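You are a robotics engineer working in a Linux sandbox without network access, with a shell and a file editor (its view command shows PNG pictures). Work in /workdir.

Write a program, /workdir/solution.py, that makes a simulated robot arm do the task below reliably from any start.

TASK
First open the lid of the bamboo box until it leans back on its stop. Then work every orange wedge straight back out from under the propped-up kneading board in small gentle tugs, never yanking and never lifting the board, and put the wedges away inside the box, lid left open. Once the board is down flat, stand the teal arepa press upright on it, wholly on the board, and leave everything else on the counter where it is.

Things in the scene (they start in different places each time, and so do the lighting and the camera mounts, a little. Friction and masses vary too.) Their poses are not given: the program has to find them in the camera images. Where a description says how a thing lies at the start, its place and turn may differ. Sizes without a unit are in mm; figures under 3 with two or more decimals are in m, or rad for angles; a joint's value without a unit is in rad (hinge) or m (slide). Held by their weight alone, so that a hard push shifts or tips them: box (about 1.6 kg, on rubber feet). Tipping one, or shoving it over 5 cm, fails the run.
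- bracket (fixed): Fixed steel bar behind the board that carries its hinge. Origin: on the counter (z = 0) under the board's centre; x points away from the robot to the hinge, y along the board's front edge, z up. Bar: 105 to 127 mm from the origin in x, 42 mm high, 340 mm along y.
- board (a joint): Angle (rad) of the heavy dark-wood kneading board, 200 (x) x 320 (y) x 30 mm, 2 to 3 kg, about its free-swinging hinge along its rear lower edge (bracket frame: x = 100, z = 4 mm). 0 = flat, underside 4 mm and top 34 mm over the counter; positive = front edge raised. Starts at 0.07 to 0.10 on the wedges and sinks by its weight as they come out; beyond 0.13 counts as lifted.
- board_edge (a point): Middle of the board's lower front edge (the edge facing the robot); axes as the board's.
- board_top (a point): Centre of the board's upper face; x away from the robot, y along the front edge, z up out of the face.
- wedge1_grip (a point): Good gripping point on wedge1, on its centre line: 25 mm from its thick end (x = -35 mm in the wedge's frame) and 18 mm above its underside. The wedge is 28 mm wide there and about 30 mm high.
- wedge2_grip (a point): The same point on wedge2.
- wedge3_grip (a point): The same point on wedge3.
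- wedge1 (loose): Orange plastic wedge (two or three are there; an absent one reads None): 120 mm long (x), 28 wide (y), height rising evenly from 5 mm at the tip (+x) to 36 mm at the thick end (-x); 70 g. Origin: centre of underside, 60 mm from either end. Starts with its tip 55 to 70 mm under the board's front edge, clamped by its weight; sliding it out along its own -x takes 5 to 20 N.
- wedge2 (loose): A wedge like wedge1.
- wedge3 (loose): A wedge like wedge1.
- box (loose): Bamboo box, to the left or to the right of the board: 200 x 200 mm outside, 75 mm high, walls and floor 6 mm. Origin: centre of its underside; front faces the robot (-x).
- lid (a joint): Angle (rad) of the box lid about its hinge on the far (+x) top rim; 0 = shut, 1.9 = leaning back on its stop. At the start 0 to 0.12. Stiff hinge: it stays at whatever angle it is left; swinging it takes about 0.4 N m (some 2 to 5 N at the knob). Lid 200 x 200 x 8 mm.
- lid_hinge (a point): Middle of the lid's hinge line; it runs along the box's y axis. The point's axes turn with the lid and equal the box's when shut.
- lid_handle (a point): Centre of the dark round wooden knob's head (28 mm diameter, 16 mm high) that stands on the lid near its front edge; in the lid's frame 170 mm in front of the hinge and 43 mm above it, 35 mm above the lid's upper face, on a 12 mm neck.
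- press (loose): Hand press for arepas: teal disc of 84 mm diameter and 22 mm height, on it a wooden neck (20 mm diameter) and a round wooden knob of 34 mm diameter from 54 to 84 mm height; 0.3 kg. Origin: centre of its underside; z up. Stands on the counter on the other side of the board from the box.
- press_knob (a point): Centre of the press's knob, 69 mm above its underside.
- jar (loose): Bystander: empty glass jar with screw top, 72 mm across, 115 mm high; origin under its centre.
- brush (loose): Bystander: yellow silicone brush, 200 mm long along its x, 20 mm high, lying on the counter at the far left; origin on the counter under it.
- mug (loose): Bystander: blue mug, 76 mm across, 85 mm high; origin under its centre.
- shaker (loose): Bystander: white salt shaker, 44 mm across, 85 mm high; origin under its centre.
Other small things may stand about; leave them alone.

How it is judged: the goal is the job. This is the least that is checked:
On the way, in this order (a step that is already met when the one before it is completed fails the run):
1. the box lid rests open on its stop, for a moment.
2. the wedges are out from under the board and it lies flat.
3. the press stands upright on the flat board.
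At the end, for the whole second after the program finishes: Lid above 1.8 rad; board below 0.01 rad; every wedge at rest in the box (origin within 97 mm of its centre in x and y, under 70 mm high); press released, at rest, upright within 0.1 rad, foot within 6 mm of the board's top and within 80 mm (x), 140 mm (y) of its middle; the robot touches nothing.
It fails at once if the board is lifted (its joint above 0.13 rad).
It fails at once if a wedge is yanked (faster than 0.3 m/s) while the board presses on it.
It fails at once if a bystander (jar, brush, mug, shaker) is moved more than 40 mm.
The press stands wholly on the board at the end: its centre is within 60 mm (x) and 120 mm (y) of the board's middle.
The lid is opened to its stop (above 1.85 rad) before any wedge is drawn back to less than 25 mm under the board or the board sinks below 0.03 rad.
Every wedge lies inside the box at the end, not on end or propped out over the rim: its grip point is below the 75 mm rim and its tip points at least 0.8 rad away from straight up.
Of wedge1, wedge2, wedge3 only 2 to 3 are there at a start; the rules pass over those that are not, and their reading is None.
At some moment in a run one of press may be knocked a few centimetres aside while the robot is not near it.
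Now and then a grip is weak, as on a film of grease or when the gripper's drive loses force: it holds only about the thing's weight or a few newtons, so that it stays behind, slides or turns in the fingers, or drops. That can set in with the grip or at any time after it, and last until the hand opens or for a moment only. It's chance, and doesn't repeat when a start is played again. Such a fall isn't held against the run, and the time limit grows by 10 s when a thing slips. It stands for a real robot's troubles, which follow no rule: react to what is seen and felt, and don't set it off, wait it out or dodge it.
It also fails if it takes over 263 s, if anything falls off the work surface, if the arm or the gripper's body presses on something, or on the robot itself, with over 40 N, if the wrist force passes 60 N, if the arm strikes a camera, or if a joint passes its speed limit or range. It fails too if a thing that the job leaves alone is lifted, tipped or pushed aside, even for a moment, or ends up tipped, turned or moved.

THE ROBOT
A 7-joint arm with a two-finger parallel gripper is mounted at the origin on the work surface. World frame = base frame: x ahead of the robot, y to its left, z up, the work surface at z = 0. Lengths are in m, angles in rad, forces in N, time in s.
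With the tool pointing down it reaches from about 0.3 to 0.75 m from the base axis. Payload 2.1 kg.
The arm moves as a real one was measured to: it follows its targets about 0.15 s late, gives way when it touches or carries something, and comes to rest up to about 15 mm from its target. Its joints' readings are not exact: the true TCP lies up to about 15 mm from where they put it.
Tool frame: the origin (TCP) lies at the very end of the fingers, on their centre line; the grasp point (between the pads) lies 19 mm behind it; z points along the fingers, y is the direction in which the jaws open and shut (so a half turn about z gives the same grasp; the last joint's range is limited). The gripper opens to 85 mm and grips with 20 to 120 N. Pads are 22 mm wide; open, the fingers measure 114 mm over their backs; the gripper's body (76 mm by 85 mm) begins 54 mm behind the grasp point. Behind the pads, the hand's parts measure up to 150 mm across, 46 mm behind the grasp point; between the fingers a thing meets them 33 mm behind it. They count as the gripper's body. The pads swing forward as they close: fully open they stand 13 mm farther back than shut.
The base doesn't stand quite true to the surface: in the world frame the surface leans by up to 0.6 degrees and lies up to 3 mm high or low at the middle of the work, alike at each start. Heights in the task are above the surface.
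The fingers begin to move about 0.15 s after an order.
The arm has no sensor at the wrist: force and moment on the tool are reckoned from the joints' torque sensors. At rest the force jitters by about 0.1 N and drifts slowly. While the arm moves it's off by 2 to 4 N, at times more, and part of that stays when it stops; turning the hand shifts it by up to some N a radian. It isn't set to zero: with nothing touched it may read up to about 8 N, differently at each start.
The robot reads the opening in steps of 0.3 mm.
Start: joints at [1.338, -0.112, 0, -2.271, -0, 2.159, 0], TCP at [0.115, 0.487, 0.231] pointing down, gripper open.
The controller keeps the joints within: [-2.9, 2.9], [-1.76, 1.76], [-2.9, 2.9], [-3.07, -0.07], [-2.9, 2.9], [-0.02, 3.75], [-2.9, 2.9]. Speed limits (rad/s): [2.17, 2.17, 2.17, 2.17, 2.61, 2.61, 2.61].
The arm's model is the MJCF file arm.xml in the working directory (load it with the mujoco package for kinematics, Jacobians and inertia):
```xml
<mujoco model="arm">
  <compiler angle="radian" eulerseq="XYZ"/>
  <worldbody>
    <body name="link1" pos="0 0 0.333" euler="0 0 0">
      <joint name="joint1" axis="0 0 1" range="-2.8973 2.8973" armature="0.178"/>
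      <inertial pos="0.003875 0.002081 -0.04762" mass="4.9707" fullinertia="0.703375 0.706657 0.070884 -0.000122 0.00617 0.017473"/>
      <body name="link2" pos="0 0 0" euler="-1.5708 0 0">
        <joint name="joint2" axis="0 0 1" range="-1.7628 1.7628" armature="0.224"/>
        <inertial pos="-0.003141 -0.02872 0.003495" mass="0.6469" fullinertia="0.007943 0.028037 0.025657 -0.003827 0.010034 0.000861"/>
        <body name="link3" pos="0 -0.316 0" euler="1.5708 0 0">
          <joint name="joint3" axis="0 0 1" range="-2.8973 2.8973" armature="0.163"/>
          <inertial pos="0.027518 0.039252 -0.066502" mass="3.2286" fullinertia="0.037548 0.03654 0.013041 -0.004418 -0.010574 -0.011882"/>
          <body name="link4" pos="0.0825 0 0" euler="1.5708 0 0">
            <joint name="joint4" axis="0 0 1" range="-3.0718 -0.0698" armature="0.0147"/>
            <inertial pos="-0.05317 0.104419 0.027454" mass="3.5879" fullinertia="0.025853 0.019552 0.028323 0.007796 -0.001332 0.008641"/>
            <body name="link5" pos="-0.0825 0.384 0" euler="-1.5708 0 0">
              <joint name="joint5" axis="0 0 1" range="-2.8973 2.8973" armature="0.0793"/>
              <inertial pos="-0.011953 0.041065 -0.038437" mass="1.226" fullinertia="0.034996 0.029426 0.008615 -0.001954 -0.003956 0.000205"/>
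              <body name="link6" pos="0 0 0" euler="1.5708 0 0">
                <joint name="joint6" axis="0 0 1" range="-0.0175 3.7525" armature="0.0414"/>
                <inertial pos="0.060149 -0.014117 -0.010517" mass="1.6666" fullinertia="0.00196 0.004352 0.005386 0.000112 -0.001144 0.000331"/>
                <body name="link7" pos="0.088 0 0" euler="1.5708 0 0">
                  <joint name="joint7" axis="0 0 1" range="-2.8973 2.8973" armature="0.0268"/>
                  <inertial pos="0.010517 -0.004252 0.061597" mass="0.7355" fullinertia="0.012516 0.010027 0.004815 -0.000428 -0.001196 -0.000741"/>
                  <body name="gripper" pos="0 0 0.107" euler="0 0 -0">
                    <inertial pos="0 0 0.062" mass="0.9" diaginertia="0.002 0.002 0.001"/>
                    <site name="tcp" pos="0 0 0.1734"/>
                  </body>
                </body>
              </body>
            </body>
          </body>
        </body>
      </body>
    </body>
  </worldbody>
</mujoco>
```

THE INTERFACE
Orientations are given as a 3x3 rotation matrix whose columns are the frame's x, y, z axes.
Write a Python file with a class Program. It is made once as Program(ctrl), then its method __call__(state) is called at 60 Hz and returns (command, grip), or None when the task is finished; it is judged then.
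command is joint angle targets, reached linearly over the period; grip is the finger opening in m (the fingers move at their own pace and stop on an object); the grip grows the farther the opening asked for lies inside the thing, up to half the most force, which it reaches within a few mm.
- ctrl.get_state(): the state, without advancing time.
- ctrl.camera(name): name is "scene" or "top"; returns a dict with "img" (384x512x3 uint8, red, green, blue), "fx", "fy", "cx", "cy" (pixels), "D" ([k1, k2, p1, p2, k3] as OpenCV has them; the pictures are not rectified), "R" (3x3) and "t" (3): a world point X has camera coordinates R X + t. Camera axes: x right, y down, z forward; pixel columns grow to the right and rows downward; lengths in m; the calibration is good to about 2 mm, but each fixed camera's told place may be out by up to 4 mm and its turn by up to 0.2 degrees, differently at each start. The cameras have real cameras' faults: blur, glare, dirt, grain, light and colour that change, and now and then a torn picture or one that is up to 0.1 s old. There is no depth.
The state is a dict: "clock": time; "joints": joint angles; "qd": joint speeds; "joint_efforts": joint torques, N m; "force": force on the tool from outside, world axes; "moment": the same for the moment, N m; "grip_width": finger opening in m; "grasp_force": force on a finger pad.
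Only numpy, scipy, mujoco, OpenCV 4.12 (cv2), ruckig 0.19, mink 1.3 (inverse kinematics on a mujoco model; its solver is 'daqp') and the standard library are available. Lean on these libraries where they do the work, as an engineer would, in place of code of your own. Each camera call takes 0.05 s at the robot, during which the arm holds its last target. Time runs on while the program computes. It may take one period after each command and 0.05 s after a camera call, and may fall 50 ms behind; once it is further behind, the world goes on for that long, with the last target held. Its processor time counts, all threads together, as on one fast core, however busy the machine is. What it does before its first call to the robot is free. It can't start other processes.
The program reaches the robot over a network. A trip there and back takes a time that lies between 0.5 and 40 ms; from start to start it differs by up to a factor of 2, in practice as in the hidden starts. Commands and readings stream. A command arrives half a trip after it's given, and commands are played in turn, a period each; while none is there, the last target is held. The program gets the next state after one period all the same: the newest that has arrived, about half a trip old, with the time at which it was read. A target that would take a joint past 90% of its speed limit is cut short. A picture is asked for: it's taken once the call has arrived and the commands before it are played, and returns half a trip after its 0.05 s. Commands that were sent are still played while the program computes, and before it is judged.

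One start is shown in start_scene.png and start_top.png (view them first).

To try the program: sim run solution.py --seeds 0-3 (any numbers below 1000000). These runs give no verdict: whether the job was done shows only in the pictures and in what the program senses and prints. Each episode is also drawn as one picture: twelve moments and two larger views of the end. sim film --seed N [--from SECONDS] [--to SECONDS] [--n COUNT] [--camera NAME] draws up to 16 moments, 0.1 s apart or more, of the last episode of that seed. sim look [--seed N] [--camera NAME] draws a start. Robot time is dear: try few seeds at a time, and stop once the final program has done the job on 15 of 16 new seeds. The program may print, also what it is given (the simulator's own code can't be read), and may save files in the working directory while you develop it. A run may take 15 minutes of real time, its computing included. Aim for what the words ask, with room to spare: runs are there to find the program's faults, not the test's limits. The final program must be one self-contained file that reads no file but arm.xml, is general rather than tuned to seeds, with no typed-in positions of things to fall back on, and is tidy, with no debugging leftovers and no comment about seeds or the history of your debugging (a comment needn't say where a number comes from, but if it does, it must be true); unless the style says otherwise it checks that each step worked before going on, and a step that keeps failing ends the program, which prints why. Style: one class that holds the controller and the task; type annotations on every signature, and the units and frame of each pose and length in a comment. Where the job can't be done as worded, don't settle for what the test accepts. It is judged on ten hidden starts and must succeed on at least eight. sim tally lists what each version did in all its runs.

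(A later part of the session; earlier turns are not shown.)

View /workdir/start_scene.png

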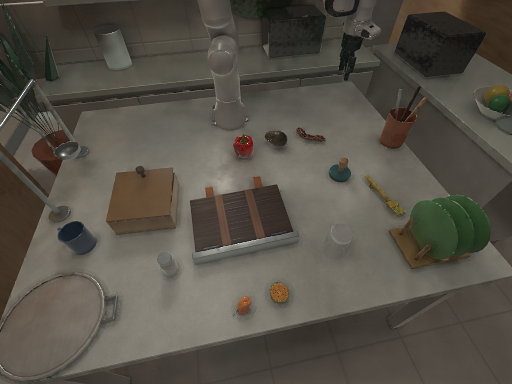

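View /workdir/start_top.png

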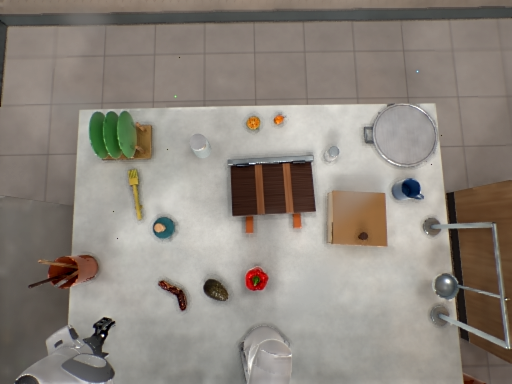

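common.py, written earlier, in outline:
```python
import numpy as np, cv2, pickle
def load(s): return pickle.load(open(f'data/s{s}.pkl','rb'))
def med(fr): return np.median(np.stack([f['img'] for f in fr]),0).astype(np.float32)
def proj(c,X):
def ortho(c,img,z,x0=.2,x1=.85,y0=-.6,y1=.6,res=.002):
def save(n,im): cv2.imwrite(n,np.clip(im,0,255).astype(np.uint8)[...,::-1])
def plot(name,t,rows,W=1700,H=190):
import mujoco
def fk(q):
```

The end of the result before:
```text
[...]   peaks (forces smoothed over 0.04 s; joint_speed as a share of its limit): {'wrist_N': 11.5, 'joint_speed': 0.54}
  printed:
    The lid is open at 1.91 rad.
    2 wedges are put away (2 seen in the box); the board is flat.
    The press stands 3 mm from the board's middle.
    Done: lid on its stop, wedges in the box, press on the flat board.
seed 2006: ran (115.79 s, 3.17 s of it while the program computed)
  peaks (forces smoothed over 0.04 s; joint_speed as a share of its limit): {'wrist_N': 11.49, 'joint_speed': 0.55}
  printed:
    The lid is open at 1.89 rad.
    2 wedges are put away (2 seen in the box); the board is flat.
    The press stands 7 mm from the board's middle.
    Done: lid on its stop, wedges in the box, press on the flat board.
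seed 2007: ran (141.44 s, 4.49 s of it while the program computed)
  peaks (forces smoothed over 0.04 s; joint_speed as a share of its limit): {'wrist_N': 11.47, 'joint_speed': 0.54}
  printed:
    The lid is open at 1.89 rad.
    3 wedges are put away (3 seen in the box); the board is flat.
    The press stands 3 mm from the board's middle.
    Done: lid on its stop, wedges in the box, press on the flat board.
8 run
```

```bash
cd /workdir; sim run solution.py --seeds 2008-2015 | grep -v drawn; sim film --seed 2000 --n 2 --camera top; ls -t pics | head -3; sim tally solution.py
```

```text
seed 2008: ran (133.14 s, 3.77 s of it while the program computed)
  peaks (forces smoothed over 0.04 s; joint_speed as a share of its limit): {'wrist_N': 9.9, 'joint_speed': 0.55}
  printed:
    The lid is open at 1.90 rad.
    A wedge stayed behind.
    2 wedges are put away (2 seen in the box); the board is flat.
    The press stands 4 mm from the board's middle.
    Done: lid on its stop, wedges in the box, press on the flat board.
seed 2009: ran (154.68 s, 4.54 s of it while the program computed)
  peaks (forces smoothed over 0.04 s; joint_speed as a share of its limit): {'wrist_N': 11.31, 'joint_speed': 0.54}
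  printed:
    The lid is open at 1.90 rad.
    3 wedges are put away (3 seen in the box); the board is flat.
    The press has slipped.
    The press stands 4 mm from the board's middle.
    Done: lid on its stop, wedges in the box, press on the flat board.
seed 2010: ran (142.05 s, 4.27 s of it while the program computed)
  peaks (forces smoothed over 0.04 s; joint_speed as a share of its limit): {'wrist_N': 11.02, 'joint_speed': 0.54}
  printed:
    The lid is open at 1.91 rad.
    3 wedges are put away (3 seen in the box); the board is flat.
    The press stands 3 mm from the board's middle.
    Done: lid on its stop, wedges in the box, press on the flat board.
seed 2011: ran (118.11 s, 3.27 s of it while the program computed)
  peaks (forces smoothed over 0.04 s; joint_speed as a share of its limit): {'wrist_N': 10.32, 'joint_speed': 0.55}
  printed:
    The lid is open at 1.90 rad.
    2 wedges are put away (2 seen in the box); the board is flat.
    The press stands 5 mm from the board's middle.
    Done: lid on its stop, wedges in the box, press on the flat board.
seed 2012: ran (119.02 s, 3.11 s of it while the program computed)
  peaks (forces smoothed over 0.04 s; joint_speed as a share of its limit): {'wrist_N': 10.75, 'joint_speed': 0.55}
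  printed:
    The lid is open at 1.91 rad.
    2 wedges are put away (2 seen in the box); the board is flat.
    The press stands 5 mm from the board's middle.
    Done: lid on its stop, wedges in the box, press on the flat board.
seed 2013: ran (143.06 s, 4.24 s of it while the program computed)
  peaks (forces smoothed over 0.04 s; joint_speed as a share of its limit): {'wrist_N': 11.46, 'joint_speed': 0.54}
  printed:
    The lid is open at 1.90 rad.
    3 wedges are put away (3 seen in the box); the board is flat.
    The press stands 3 mm from the board's middle.
    Done: lid on its stop, wedges in the box, press on the flat board.
seed 2014: ran (143.72 s, 4.38 s of it while the program computed)
  peaks (forces smoothed over 0.04 s; joint_speed as a share of its limit): {'wrist_N': 12.15, 'joint_speed': 0.54}
  printed:
    The lid is open at 1.90 rad.
    3 wedges are put away (3 seen in the box); the board is flat.
    The press stands 6 mm from the board's middle.
    Done: lid on its stop, wedges in the box, press on the flat board.
seed 2015: ran (143.17 s, 4.52 s of it while the program computed)
  peaks (forces smoothed over 0.04 s; joint_speed as a share of its limit): {'wrist_N': 13.81, 'joint_speed': 0.54}
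  printed:
    The lid is open at 1.91 rad.
    3 wedges are put away (3 seen in the box); the board is flat.
    The press stands 5 mm from the board's middle.
    Done: lid on its stop, wedges in the box, press on the flat board.
8 run
picture: /workdir/pics/part_0_2000.png
part_0_2000.png
film_81_2015.png
film_81_2014.png
versions 1-4: 29 runs
version 5, dev.py: 4 runs, on seeds 11,14,19,21; peak wrist force 32 N, highest fall 7 mm, largest shift of a thing to be left alone 81 mm
version 6, dev.py: 4 runs, on seeds 0,6,8,21; peak wrist force 33 N, highest fall 148 mm, largest shift of a thing to be left alone 0 mm
version 7, dev.py: 1 runs, on seeds 8; peak wrist force 17 N, highest fall 125 mm, largest shift of a thing to be left alone 0 mm
version 8, dev.py: 7 runs, on seeds 9,11-12,21-22,100-101; peak wrist force 12 N, highest fall 4 mm, largest shift of a thing to be left alone 3 mm
version 9, dev.py: 4 runs, on seeds 7-8,10,23; peak wrist force 15 N, highest fall 129 mm, largest shift of a thing to be left alone 0 mm
version 10, dev.py: 3 runs, on seeds 8,20,23; peak wrist force 14 N, highest fall 162 mm, largest shift of a thing to be left alone 0 mm
version 11, dev.py: 2 runs, on seeds 2,15; peak wrist force 14 N, highest fall 141 mm, largest shift of a thing to be left alone 0 mm
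version 12, solution.py: 8 runs, on seeds 1000-1007; peak wrist force 13 N, highest fall 8 mm, largest shift of a thing to be left alone 0 mm
version 13, dev.py: 1 runs, on seeds 1007; peak wrist force 12 N, highest fall 0 mm, largest shift of a thing to be left alone 0 mm
version 14, dev.py: 1 runs, on seeds 1007; peak wrist force 12 N, highest fall 1 mm, largest shift of a thing to be left alone 0 mm
version 15, wide.py: 1 runs, on seeds 1007; peak wrist force 12 N, highest fall 0 mm, largest shift of a thing to be left alone 0 mm
version 16, solution.py as it stands: 16 runs, on seeds 2000-2015; peak wrist force 14 N, highest fall 6 mm, largest shift of a thing to be left alone 0 mm
```

```bash
cd /workdir; python - <<'E'
import cv2,numpy as np,glob
o=[]
for s in range(2000,2016):
    im=cv2.imread(glob.glob(f'pics/film_*_{s}.png')[0])[675:]; a=np.hstack([im[125:355,110:490],im[120:350,690:1070]]); a=cv2.resize(a,None,fx=1.25,fy=1.25,interpolation=cv2.INTER_CUBIC); a=cv2.convertScaleAbs(a,alpha=1.35); cv2.putText(a,str(s),(4,18),0,.6,(0,0,255),2); o.append(a)
for n,k in (('a',0),('b',8)): cv2.imwrite(f'pics/{n}.png',np.vstack([np.hstack(o[i:i+2]) for i in range(k,k+8,2)]))
import pickle
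from common import save
o=[]
for s in (9,11,12,21,22,100,101):
    L,K=pickle.load(open(f'data/r{s}.pkl','rb')); K=[p for p in K if len(p['views'])==2]; c=0 if s==11 else 1
    def e(p):
        g=np.log(p['views'][c]['rgb'].astype(np.float32).mean(2)+.1); return (cv2.GaussianBlur(g,(0,0),.7)-cv2.GaussianBlur(g,(0,0),2))[105:315,90:440]
    o.append(np.hstack([K[-2]['views'][c]['rgb'][105:315,90:440].astype(np.float32)*170]+[np.repeat((128+900*(e(b)-e(a)))[...,None],3,2) for a,b in ((K[0],K[2]),(K[2],K[-2]),(K[-2],K[-1]))]))
save('pics/c.png',cv2.resize(np.vstack(o),None,fx=1.3,fy=1.3))
E
```

View /workdir/pics/a.png

View /workdir/pics/b.png

View /workdir/pics/c.png

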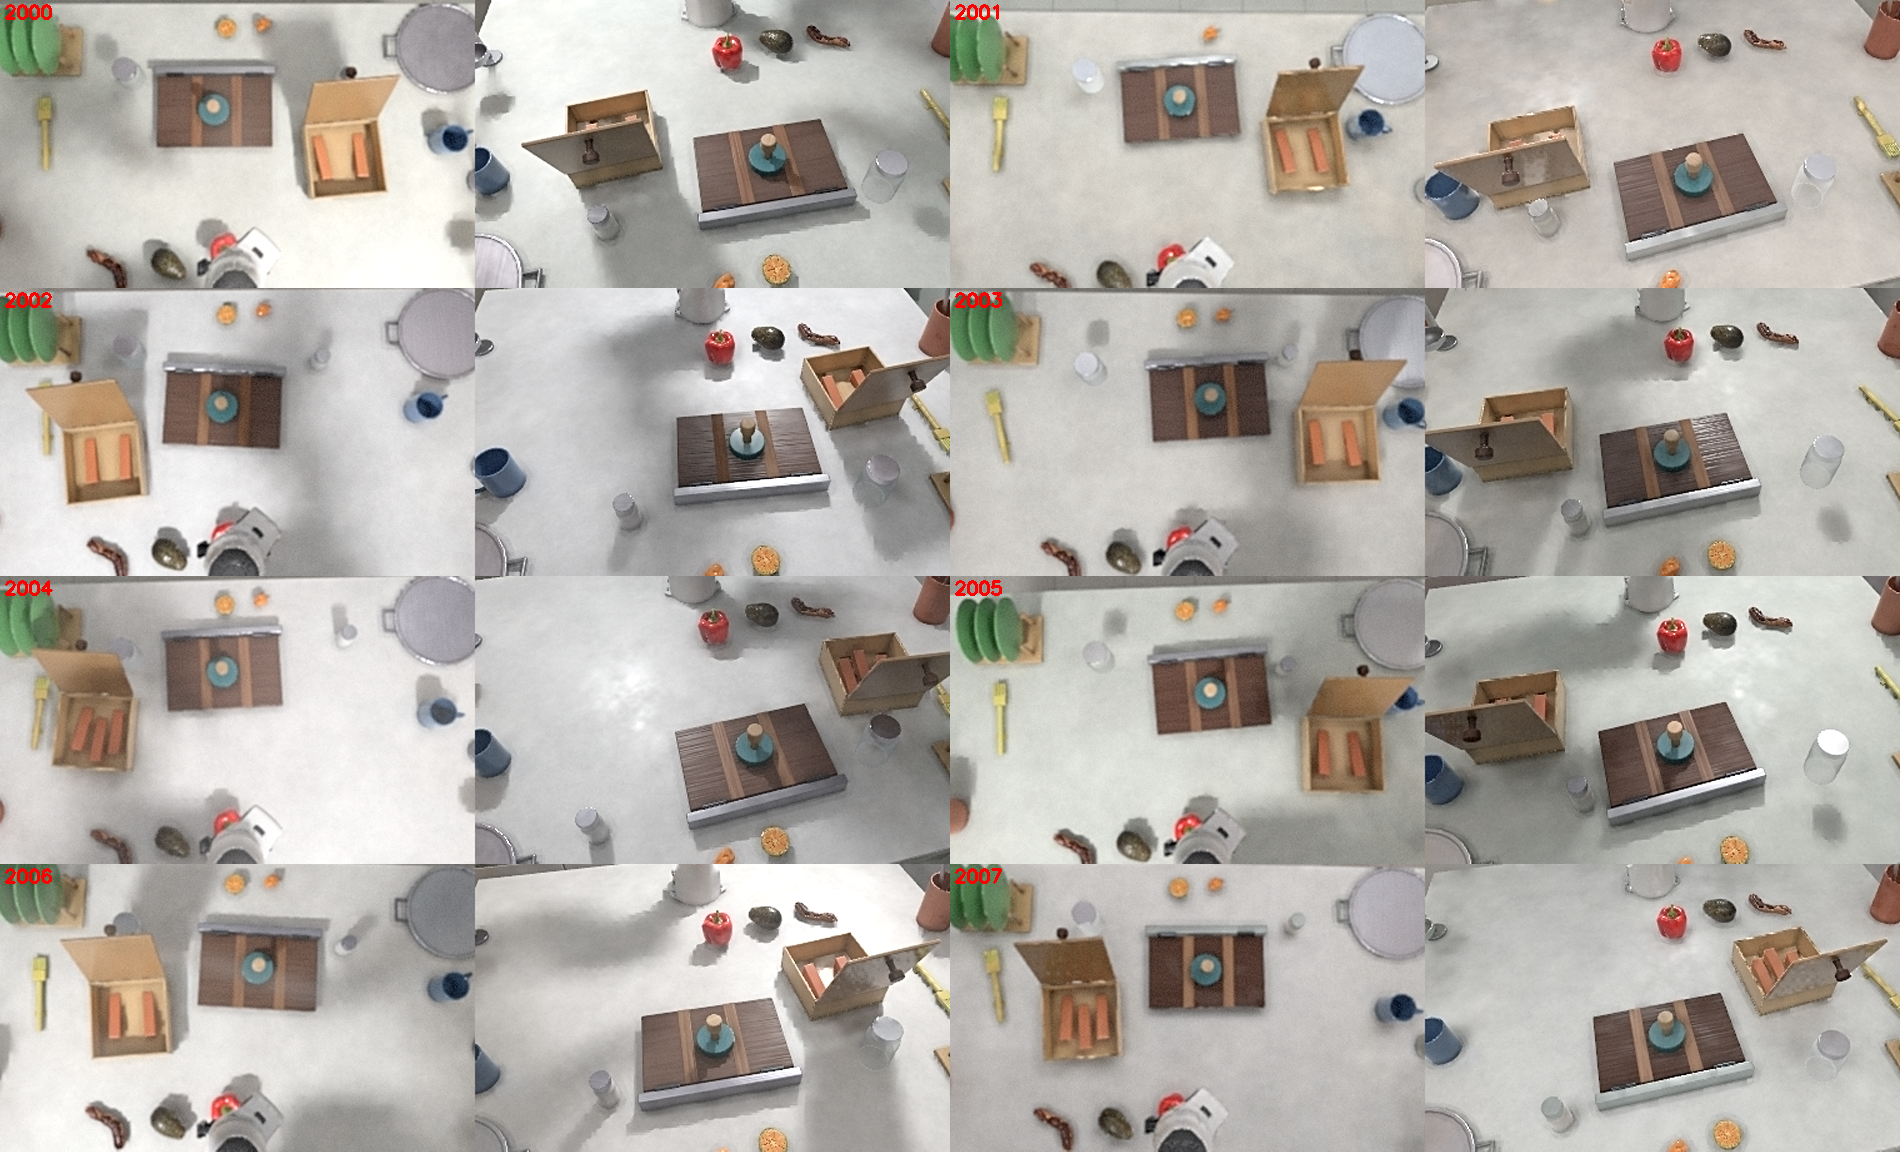

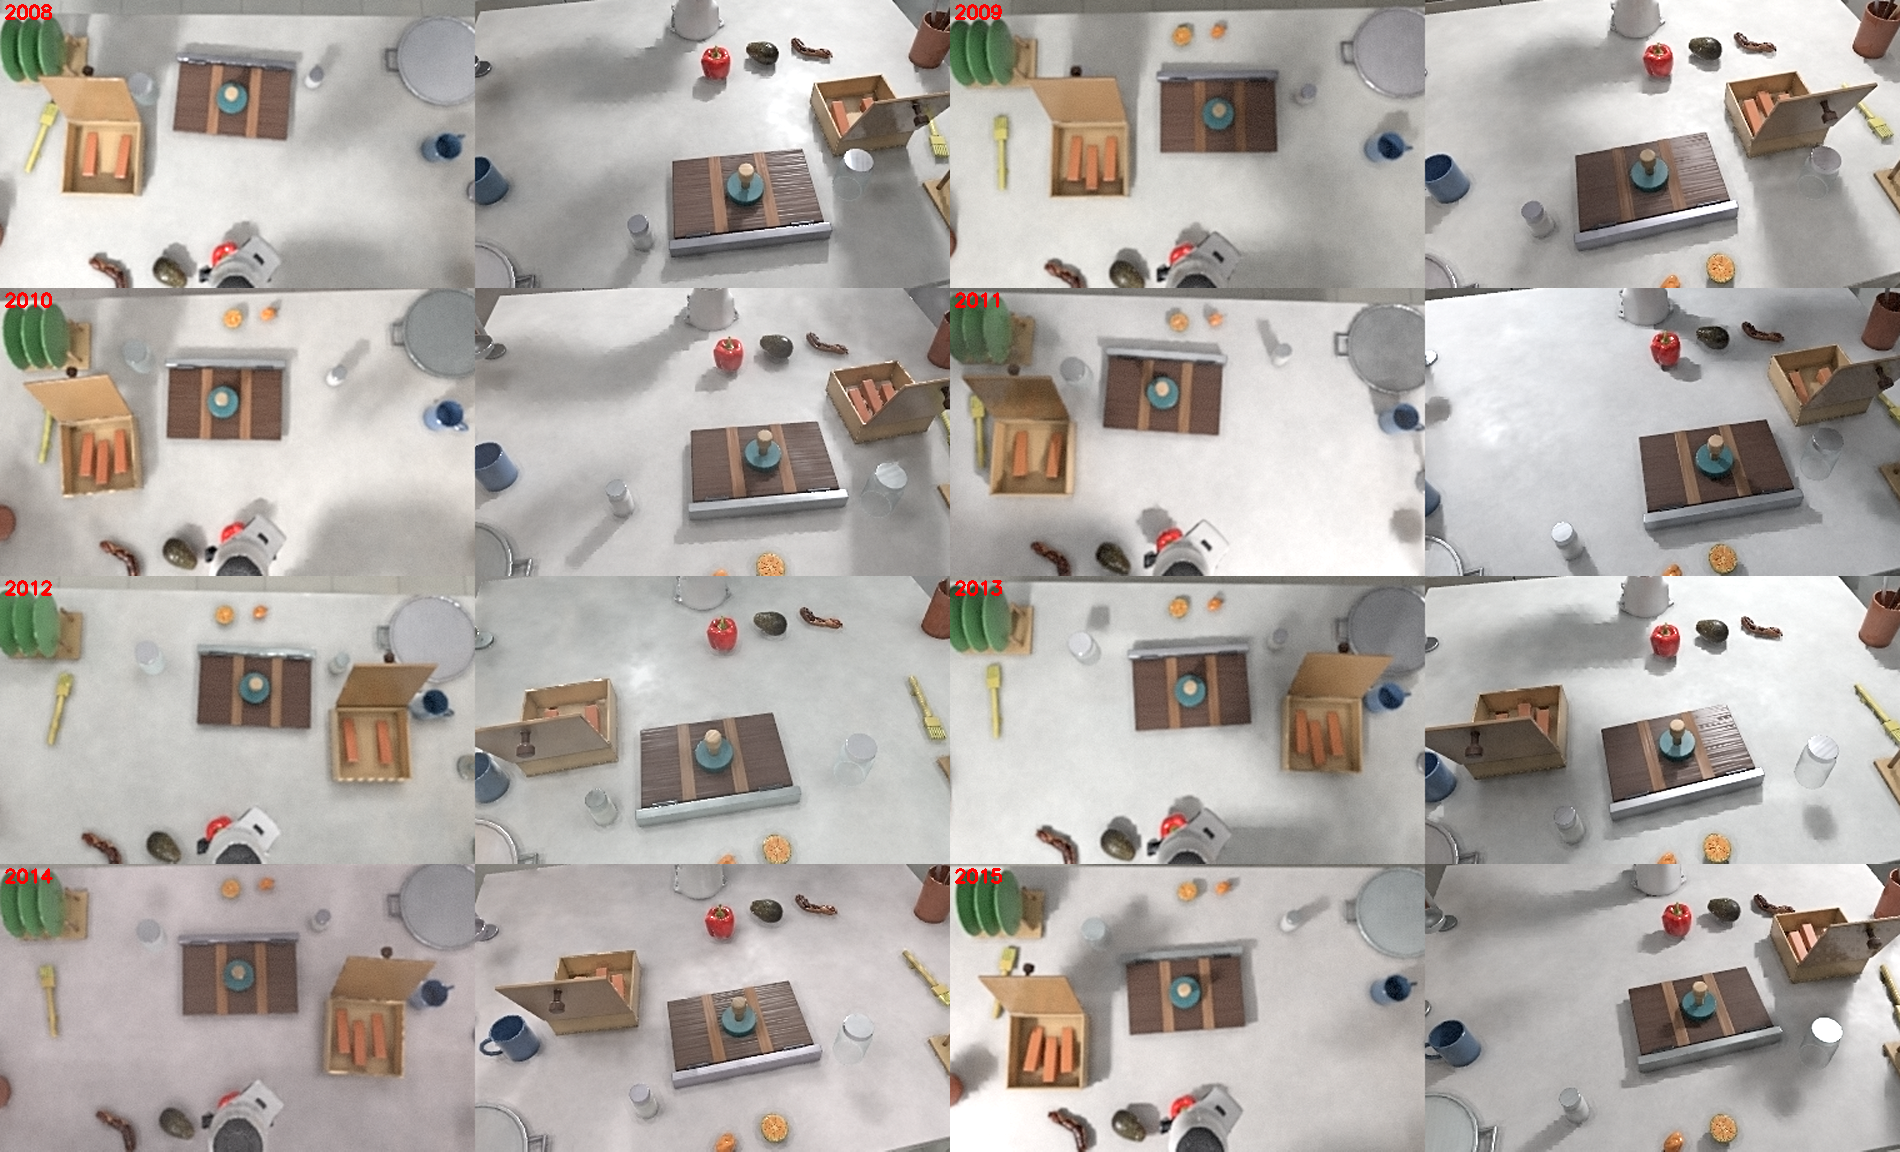

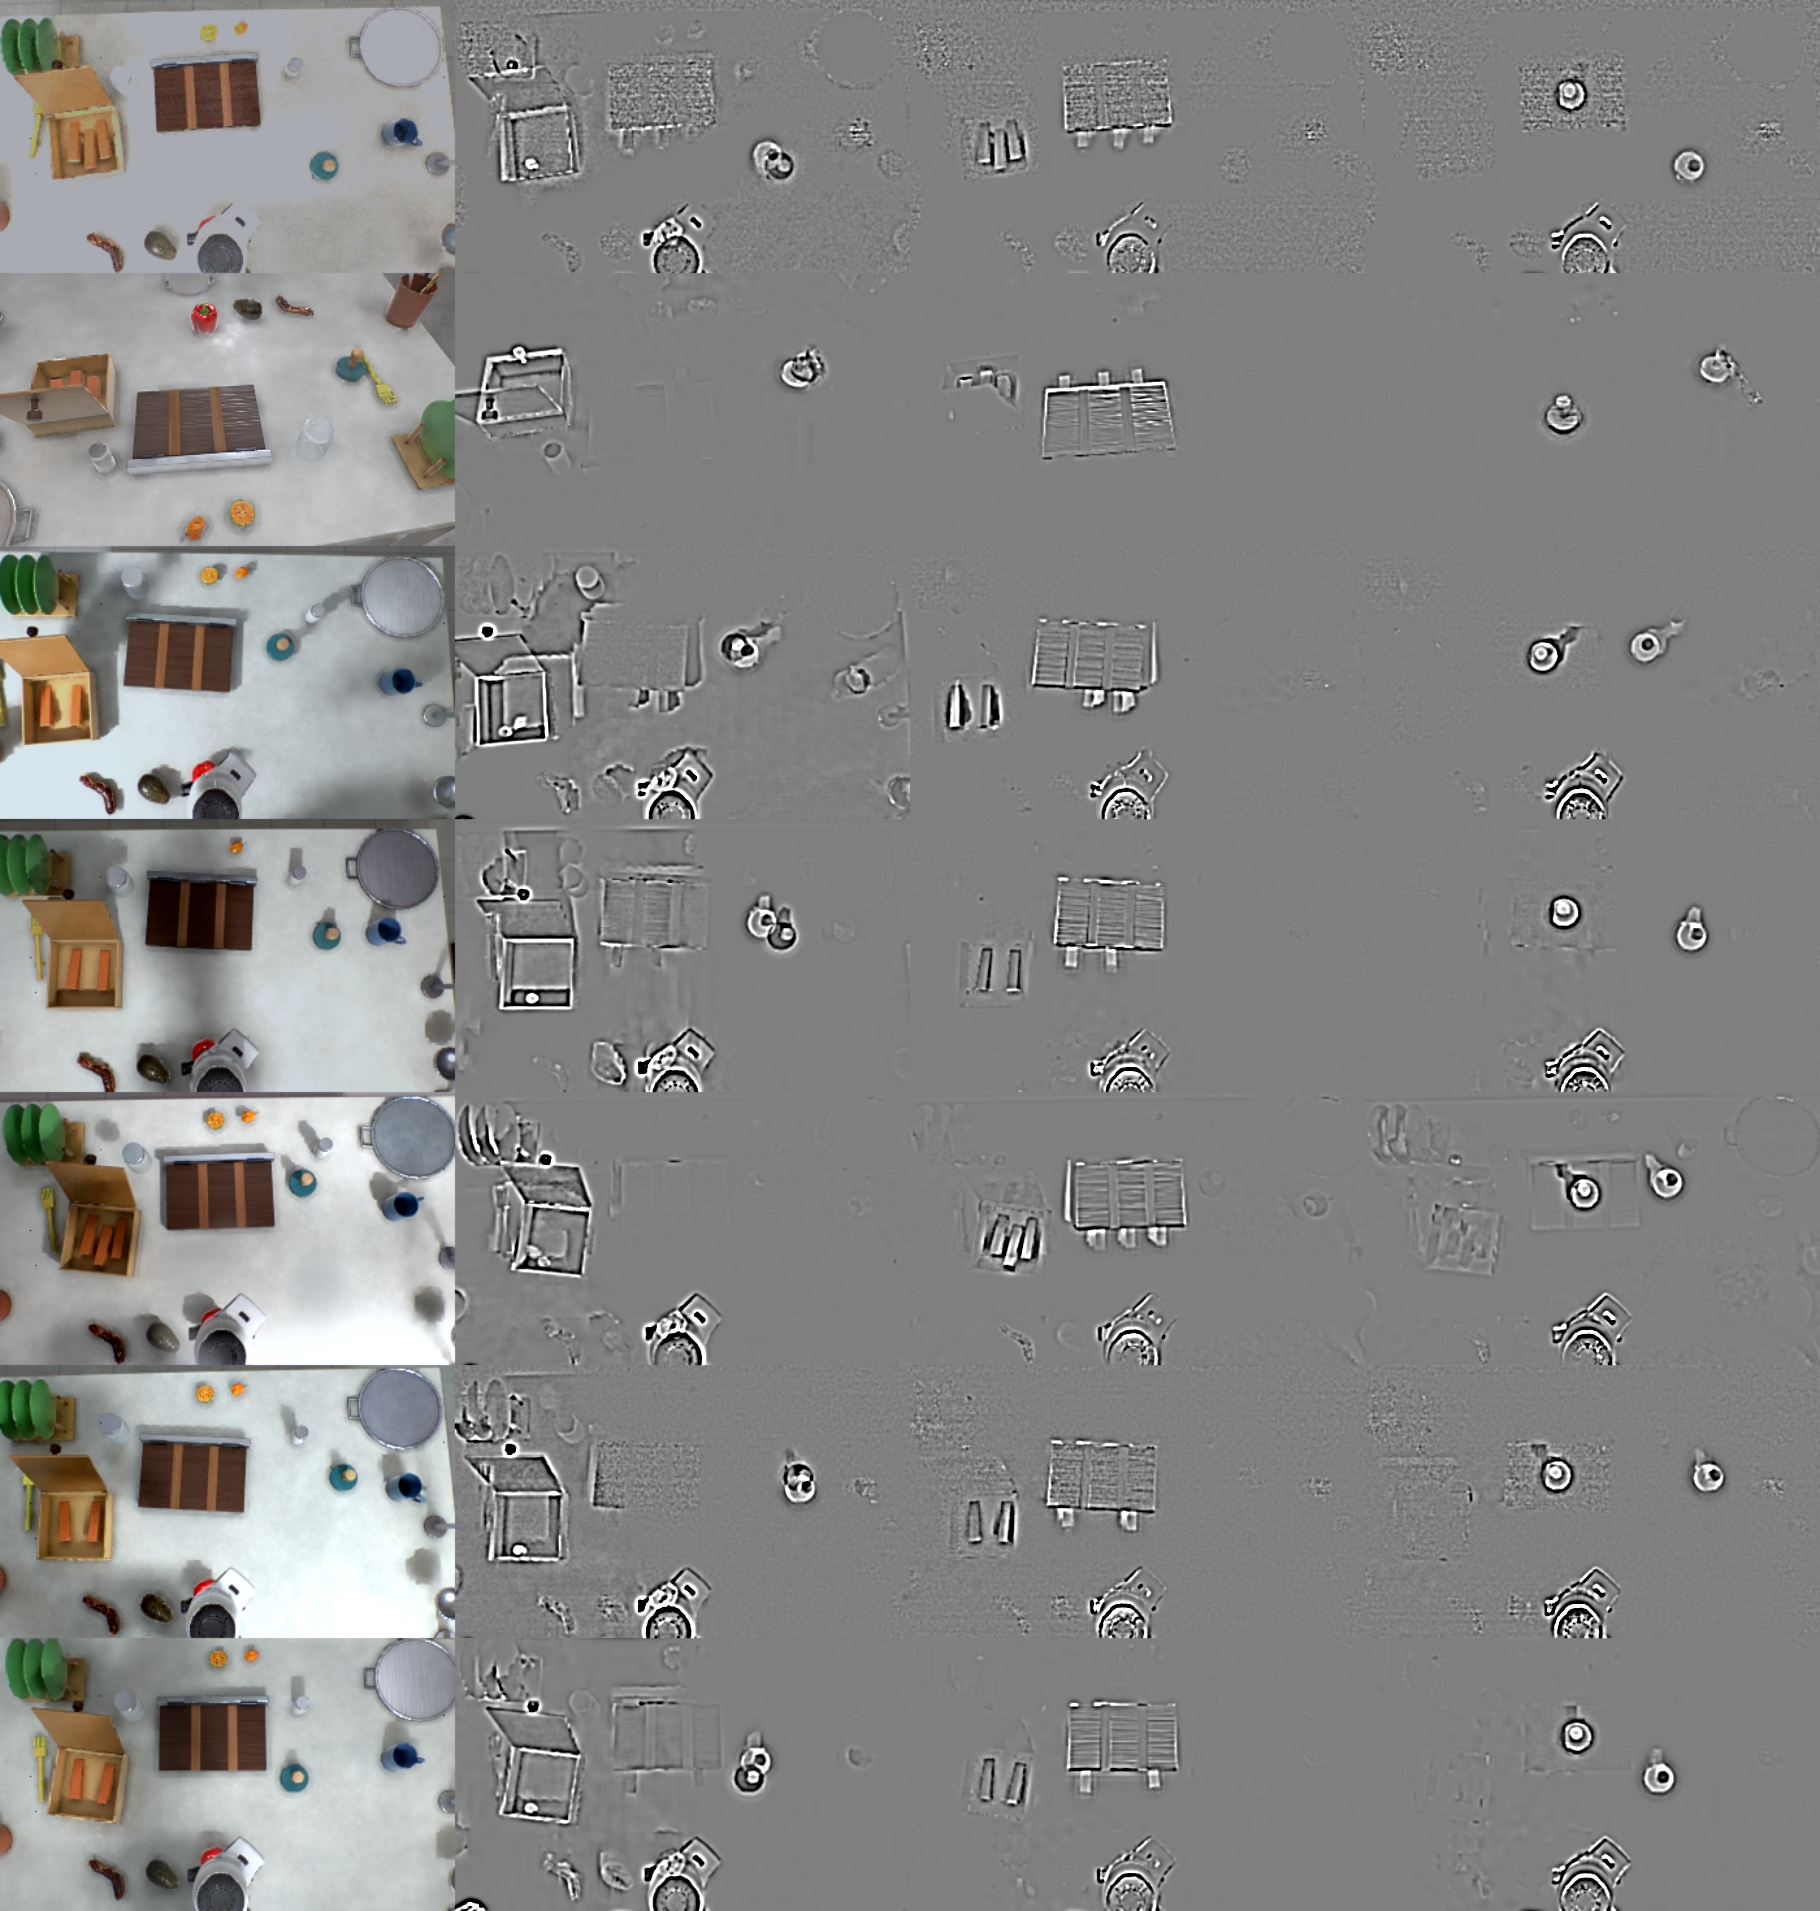

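```bash
cd /workdir; mkdir -p dev; for f in *.py *.sh o.txt data; do [ $f = solution.py ] || mv $f dev/; done; rm -rf __pycache__; ls; grep -niE 'dbg|seed|pickle|open\(' solution.py; sim tally solution.py | tail -1
```

```text
arm.xml
dev
pics
solution.py
start_scene.png
start_top.png
version 16, solution.py as it stands: 16 runs, on seeds 2000-2015; peak wrist force 14 N, highest fall 6 mm, largest shift of a thing to be left alone 0 mm
```

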